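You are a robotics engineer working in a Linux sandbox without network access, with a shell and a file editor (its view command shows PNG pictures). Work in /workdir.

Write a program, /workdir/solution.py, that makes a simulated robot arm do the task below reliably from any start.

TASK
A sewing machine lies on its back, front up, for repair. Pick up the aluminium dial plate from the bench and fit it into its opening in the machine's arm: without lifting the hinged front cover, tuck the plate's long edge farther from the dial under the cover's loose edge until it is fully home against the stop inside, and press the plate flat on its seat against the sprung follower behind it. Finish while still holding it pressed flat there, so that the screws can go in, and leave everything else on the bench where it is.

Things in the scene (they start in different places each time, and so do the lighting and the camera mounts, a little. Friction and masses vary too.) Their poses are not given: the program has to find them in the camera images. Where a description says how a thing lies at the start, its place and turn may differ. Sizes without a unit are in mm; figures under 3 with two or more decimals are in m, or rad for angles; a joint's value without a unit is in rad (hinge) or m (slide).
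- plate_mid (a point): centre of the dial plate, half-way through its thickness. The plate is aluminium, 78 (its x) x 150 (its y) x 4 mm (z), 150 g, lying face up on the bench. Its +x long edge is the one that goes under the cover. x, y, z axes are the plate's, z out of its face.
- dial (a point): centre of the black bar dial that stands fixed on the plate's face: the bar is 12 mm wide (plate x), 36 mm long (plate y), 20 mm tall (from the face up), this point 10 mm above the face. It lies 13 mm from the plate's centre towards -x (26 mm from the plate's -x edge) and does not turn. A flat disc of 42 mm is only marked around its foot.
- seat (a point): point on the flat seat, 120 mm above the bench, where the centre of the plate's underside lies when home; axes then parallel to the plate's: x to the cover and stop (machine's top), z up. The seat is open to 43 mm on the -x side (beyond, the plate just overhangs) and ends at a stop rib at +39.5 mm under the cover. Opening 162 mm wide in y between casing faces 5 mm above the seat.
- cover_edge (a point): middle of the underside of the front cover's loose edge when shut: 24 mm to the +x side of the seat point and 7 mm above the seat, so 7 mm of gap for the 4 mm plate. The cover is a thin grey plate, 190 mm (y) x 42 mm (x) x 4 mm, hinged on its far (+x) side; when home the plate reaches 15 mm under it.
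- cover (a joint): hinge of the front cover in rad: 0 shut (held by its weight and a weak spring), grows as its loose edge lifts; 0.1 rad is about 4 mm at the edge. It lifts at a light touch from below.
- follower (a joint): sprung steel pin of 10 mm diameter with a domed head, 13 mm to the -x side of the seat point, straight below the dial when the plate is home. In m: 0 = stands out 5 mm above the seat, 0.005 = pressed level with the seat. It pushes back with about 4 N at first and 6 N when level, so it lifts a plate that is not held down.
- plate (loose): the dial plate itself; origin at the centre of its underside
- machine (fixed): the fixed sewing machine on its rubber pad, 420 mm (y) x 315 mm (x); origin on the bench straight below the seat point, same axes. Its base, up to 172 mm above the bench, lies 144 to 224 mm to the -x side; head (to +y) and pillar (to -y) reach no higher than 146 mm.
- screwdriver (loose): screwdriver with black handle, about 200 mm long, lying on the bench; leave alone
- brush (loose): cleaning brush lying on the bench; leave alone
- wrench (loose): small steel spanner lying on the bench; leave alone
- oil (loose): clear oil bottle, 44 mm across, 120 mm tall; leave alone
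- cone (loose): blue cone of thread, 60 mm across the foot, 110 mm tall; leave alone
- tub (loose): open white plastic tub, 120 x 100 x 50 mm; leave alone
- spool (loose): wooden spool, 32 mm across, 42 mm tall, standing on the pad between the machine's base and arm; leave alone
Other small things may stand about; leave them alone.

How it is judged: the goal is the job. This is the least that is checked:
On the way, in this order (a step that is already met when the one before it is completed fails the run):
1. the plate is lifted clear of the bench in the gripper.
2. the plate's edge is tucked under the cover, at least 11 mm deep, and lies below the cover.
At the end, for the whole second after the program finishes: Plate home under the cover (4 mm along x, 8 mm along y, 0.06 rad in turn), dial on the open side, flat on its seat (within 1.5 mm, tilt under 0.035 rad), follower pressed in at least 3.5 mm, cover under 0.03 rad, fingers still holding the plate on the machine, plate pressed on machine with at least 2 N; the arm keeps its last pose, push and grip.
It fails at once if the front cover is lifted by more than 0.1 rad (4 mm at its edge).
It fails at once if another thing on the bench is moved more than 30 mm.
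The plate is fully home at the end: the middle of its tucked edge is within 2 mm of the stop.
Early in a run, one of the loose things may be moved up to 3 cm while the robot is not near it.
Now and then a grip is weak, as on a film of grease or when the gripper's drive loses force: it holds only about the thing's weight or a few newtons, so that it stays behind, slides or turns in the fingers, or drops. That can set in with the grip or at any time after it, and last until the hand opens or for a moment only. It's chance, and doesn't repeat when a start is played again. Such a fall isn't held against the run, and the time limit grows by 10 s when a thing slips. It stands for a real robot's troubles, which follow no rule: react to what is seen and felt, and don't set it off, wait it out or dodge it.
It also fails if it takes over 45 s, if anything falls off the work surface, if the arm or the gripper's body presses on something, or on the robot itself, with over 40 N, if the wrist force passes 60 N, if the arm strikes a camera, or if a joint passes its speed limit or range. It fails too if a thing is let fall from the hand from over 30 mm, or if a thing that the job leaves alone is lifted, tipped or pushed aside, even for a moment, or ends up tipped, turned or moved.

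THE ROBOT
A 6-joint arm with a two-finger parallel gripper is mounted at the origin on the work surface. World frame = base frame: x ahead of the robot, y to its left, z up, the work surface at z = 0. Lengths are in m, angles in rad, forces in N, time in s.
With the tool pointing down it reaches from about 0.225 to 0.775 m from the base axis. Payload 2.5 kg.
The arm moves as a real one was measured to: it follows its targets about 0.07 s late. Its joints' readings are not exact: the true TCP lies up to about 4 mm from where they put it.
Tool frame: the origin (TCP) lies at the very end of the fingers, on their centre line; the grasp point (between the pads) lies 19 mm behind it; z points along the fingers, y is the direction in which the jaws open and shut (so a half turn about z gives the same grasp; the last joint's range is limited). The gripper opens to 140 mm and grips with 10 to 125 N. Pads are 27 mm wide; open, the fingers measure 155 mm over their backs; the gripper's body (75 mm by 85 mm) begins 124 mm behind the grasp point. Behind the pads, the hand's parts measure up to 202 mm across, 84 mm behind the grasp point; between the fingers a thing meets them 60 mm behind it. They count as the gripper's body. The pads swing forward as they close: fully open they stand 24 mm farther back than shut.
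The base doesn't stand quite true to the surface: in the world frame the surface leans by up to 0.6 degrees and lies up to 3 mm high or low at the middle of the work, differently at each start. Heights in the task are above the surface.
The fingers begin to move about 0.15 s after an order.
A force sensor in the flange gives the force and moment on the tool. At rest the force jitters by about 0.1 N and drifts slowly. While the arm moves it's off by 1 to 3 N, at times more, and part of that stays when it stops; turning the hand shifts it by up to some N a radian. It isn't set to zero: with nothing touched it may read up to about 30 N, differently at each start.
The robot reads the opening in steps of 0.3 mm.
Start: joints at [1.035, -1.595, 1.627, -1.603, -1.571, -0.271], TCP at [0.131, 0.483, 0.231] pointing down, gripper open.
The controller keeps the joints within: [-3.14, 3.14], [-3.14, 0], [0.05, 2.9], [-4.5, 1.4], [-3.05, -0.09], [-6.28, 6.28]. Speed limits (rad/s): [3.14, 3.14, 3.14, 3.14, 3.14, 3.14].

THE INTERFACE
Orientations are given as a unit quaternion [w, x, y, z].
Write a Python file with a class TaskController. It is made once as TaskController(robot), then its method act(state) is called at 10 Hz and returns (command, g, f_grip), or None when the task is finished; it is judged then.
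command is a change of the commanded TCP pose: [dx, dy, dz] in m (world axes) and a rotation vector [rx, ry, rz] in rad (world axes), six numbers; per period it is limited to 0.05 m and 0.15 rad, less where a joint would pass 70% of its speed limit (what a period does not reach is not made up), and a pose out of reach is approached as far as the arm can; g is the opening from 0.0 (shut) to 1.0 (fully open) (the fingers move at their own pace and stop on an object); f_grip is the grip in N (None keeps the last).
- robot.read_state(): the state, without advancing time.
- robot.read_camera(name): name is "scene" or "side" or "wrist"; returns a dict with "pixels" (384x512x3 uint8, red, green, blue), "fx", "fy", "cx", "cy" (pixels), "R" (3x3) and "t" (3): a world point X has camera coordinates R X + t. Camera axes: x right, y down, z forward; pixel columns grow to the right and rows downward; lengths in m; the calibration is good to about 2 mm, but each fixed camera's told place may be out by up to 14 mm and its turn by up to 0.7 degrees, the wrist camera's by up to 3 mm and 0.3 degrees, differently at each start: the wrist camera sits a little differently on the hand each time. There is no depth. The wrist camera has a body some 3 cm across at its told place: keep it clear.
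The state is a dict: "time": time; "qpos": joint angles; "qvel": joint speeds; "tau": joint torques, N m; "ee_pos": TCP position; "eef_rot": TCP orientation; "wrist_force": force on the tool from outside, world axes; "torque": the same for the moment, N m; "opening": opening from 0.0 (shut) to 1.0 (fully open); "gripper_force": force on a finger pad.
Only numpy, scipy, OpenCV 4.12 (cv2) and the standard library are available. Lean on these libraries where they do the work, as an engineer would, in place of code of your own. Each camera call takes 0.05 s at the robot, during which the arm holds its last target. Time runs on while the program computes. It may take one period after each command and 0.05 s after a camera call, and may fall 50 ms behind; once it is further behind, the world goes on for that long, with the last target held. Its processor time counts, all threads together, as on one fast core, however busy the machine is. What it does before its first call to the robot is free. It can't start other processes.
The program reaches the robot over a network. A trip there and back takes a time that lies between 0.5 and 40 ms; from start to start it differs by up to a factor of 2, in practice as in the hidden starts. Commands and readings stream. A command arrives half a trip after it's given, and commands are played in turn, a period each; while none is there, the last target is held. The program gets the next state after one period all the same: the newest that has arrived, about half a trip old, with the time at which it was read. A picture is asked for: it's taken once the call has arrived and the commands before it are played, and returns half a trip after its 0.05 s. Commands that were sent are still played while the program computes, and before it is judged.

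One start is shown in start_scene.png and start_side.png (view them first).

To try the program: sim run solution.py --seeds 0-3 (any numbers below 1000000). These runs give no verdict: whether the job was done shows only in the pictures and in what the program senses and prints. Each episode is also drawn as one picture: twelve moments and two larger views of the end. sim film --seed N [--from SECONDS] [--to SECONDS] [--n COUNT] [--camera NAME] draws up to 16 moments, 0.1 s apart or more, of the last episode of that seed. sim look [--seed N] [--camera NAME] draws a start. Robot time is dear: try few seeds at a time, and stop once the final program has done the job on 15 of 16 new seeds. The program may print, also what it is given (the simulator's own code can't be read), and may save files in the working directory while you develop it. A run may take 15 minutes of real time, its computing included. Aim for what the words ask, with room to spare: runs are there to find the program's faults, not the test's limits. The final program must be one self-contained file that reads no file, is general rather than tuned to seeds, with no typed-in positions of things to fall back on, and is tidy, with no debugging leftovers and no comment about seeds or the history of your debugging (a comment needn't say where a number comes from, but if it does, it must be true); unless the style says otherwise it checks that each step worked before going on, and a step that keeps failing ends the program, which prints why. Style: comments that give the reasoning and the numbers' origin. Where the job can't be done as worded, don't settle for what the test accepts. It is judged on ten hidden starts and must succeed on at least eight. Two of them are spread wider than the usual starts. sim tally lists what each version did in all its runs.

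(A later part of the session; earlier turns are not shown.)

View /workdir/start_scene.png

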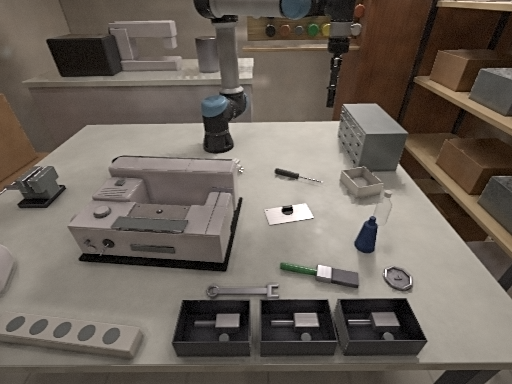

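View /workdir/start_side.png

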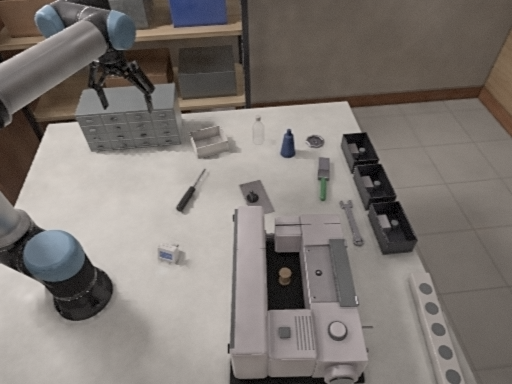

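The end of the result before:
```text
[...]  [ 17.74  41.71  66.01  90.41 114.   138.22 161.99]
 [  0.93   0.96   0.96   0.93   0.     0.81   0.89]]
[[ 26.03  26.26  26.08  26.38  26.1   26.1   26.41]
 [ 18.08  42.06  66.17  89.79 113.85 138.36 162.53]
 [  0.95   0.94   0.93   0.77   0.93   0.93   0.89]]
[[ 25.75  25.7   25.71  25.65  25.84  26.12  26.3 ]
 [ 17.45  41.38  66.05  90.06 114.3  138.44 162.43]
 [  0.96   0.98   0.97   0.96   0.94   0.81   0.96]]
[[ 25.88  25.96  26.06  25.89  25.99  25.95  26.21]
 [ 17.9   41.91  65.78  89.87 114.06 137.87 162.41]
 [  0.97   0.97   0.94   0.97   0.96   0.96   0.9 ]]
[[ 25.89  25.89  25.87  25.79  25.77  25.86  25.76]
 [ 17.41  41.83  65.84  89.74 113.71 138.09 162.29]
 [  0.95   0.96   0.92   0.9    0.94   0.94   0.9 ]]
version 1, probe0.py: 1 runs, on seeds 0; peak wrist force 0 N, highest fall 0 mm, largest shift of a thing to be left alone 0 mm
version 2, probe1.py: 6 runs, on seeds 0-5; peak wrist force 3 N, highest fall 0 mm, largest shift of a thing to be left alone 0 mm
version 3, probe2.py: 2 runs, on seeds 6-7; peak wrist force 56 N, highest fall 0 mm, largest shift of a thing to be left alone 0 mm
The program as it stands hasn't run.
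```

```bash
cd /workdir; sim film --seed 7 --from 11.9 --to 13.0 --n 12 --camera side; cp $(ls -t pics/part* | head -1) a.png
```

View /workdir/a.png

```text
picture: /workdir/pics/part_1_7.png
```

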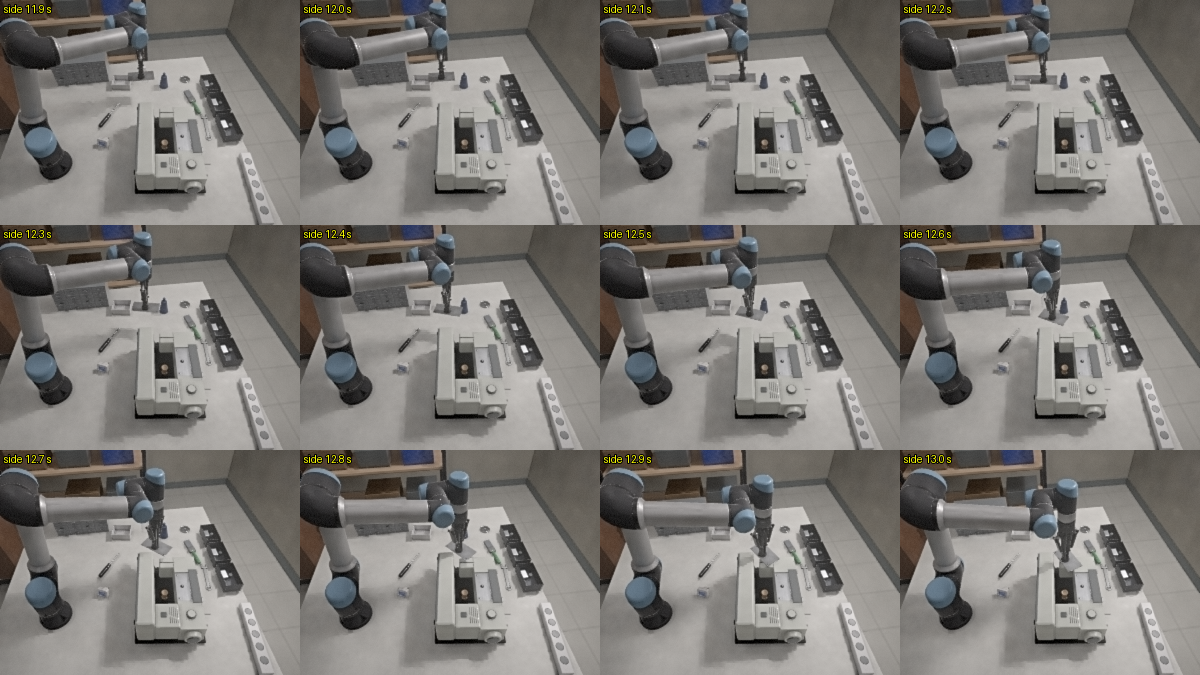

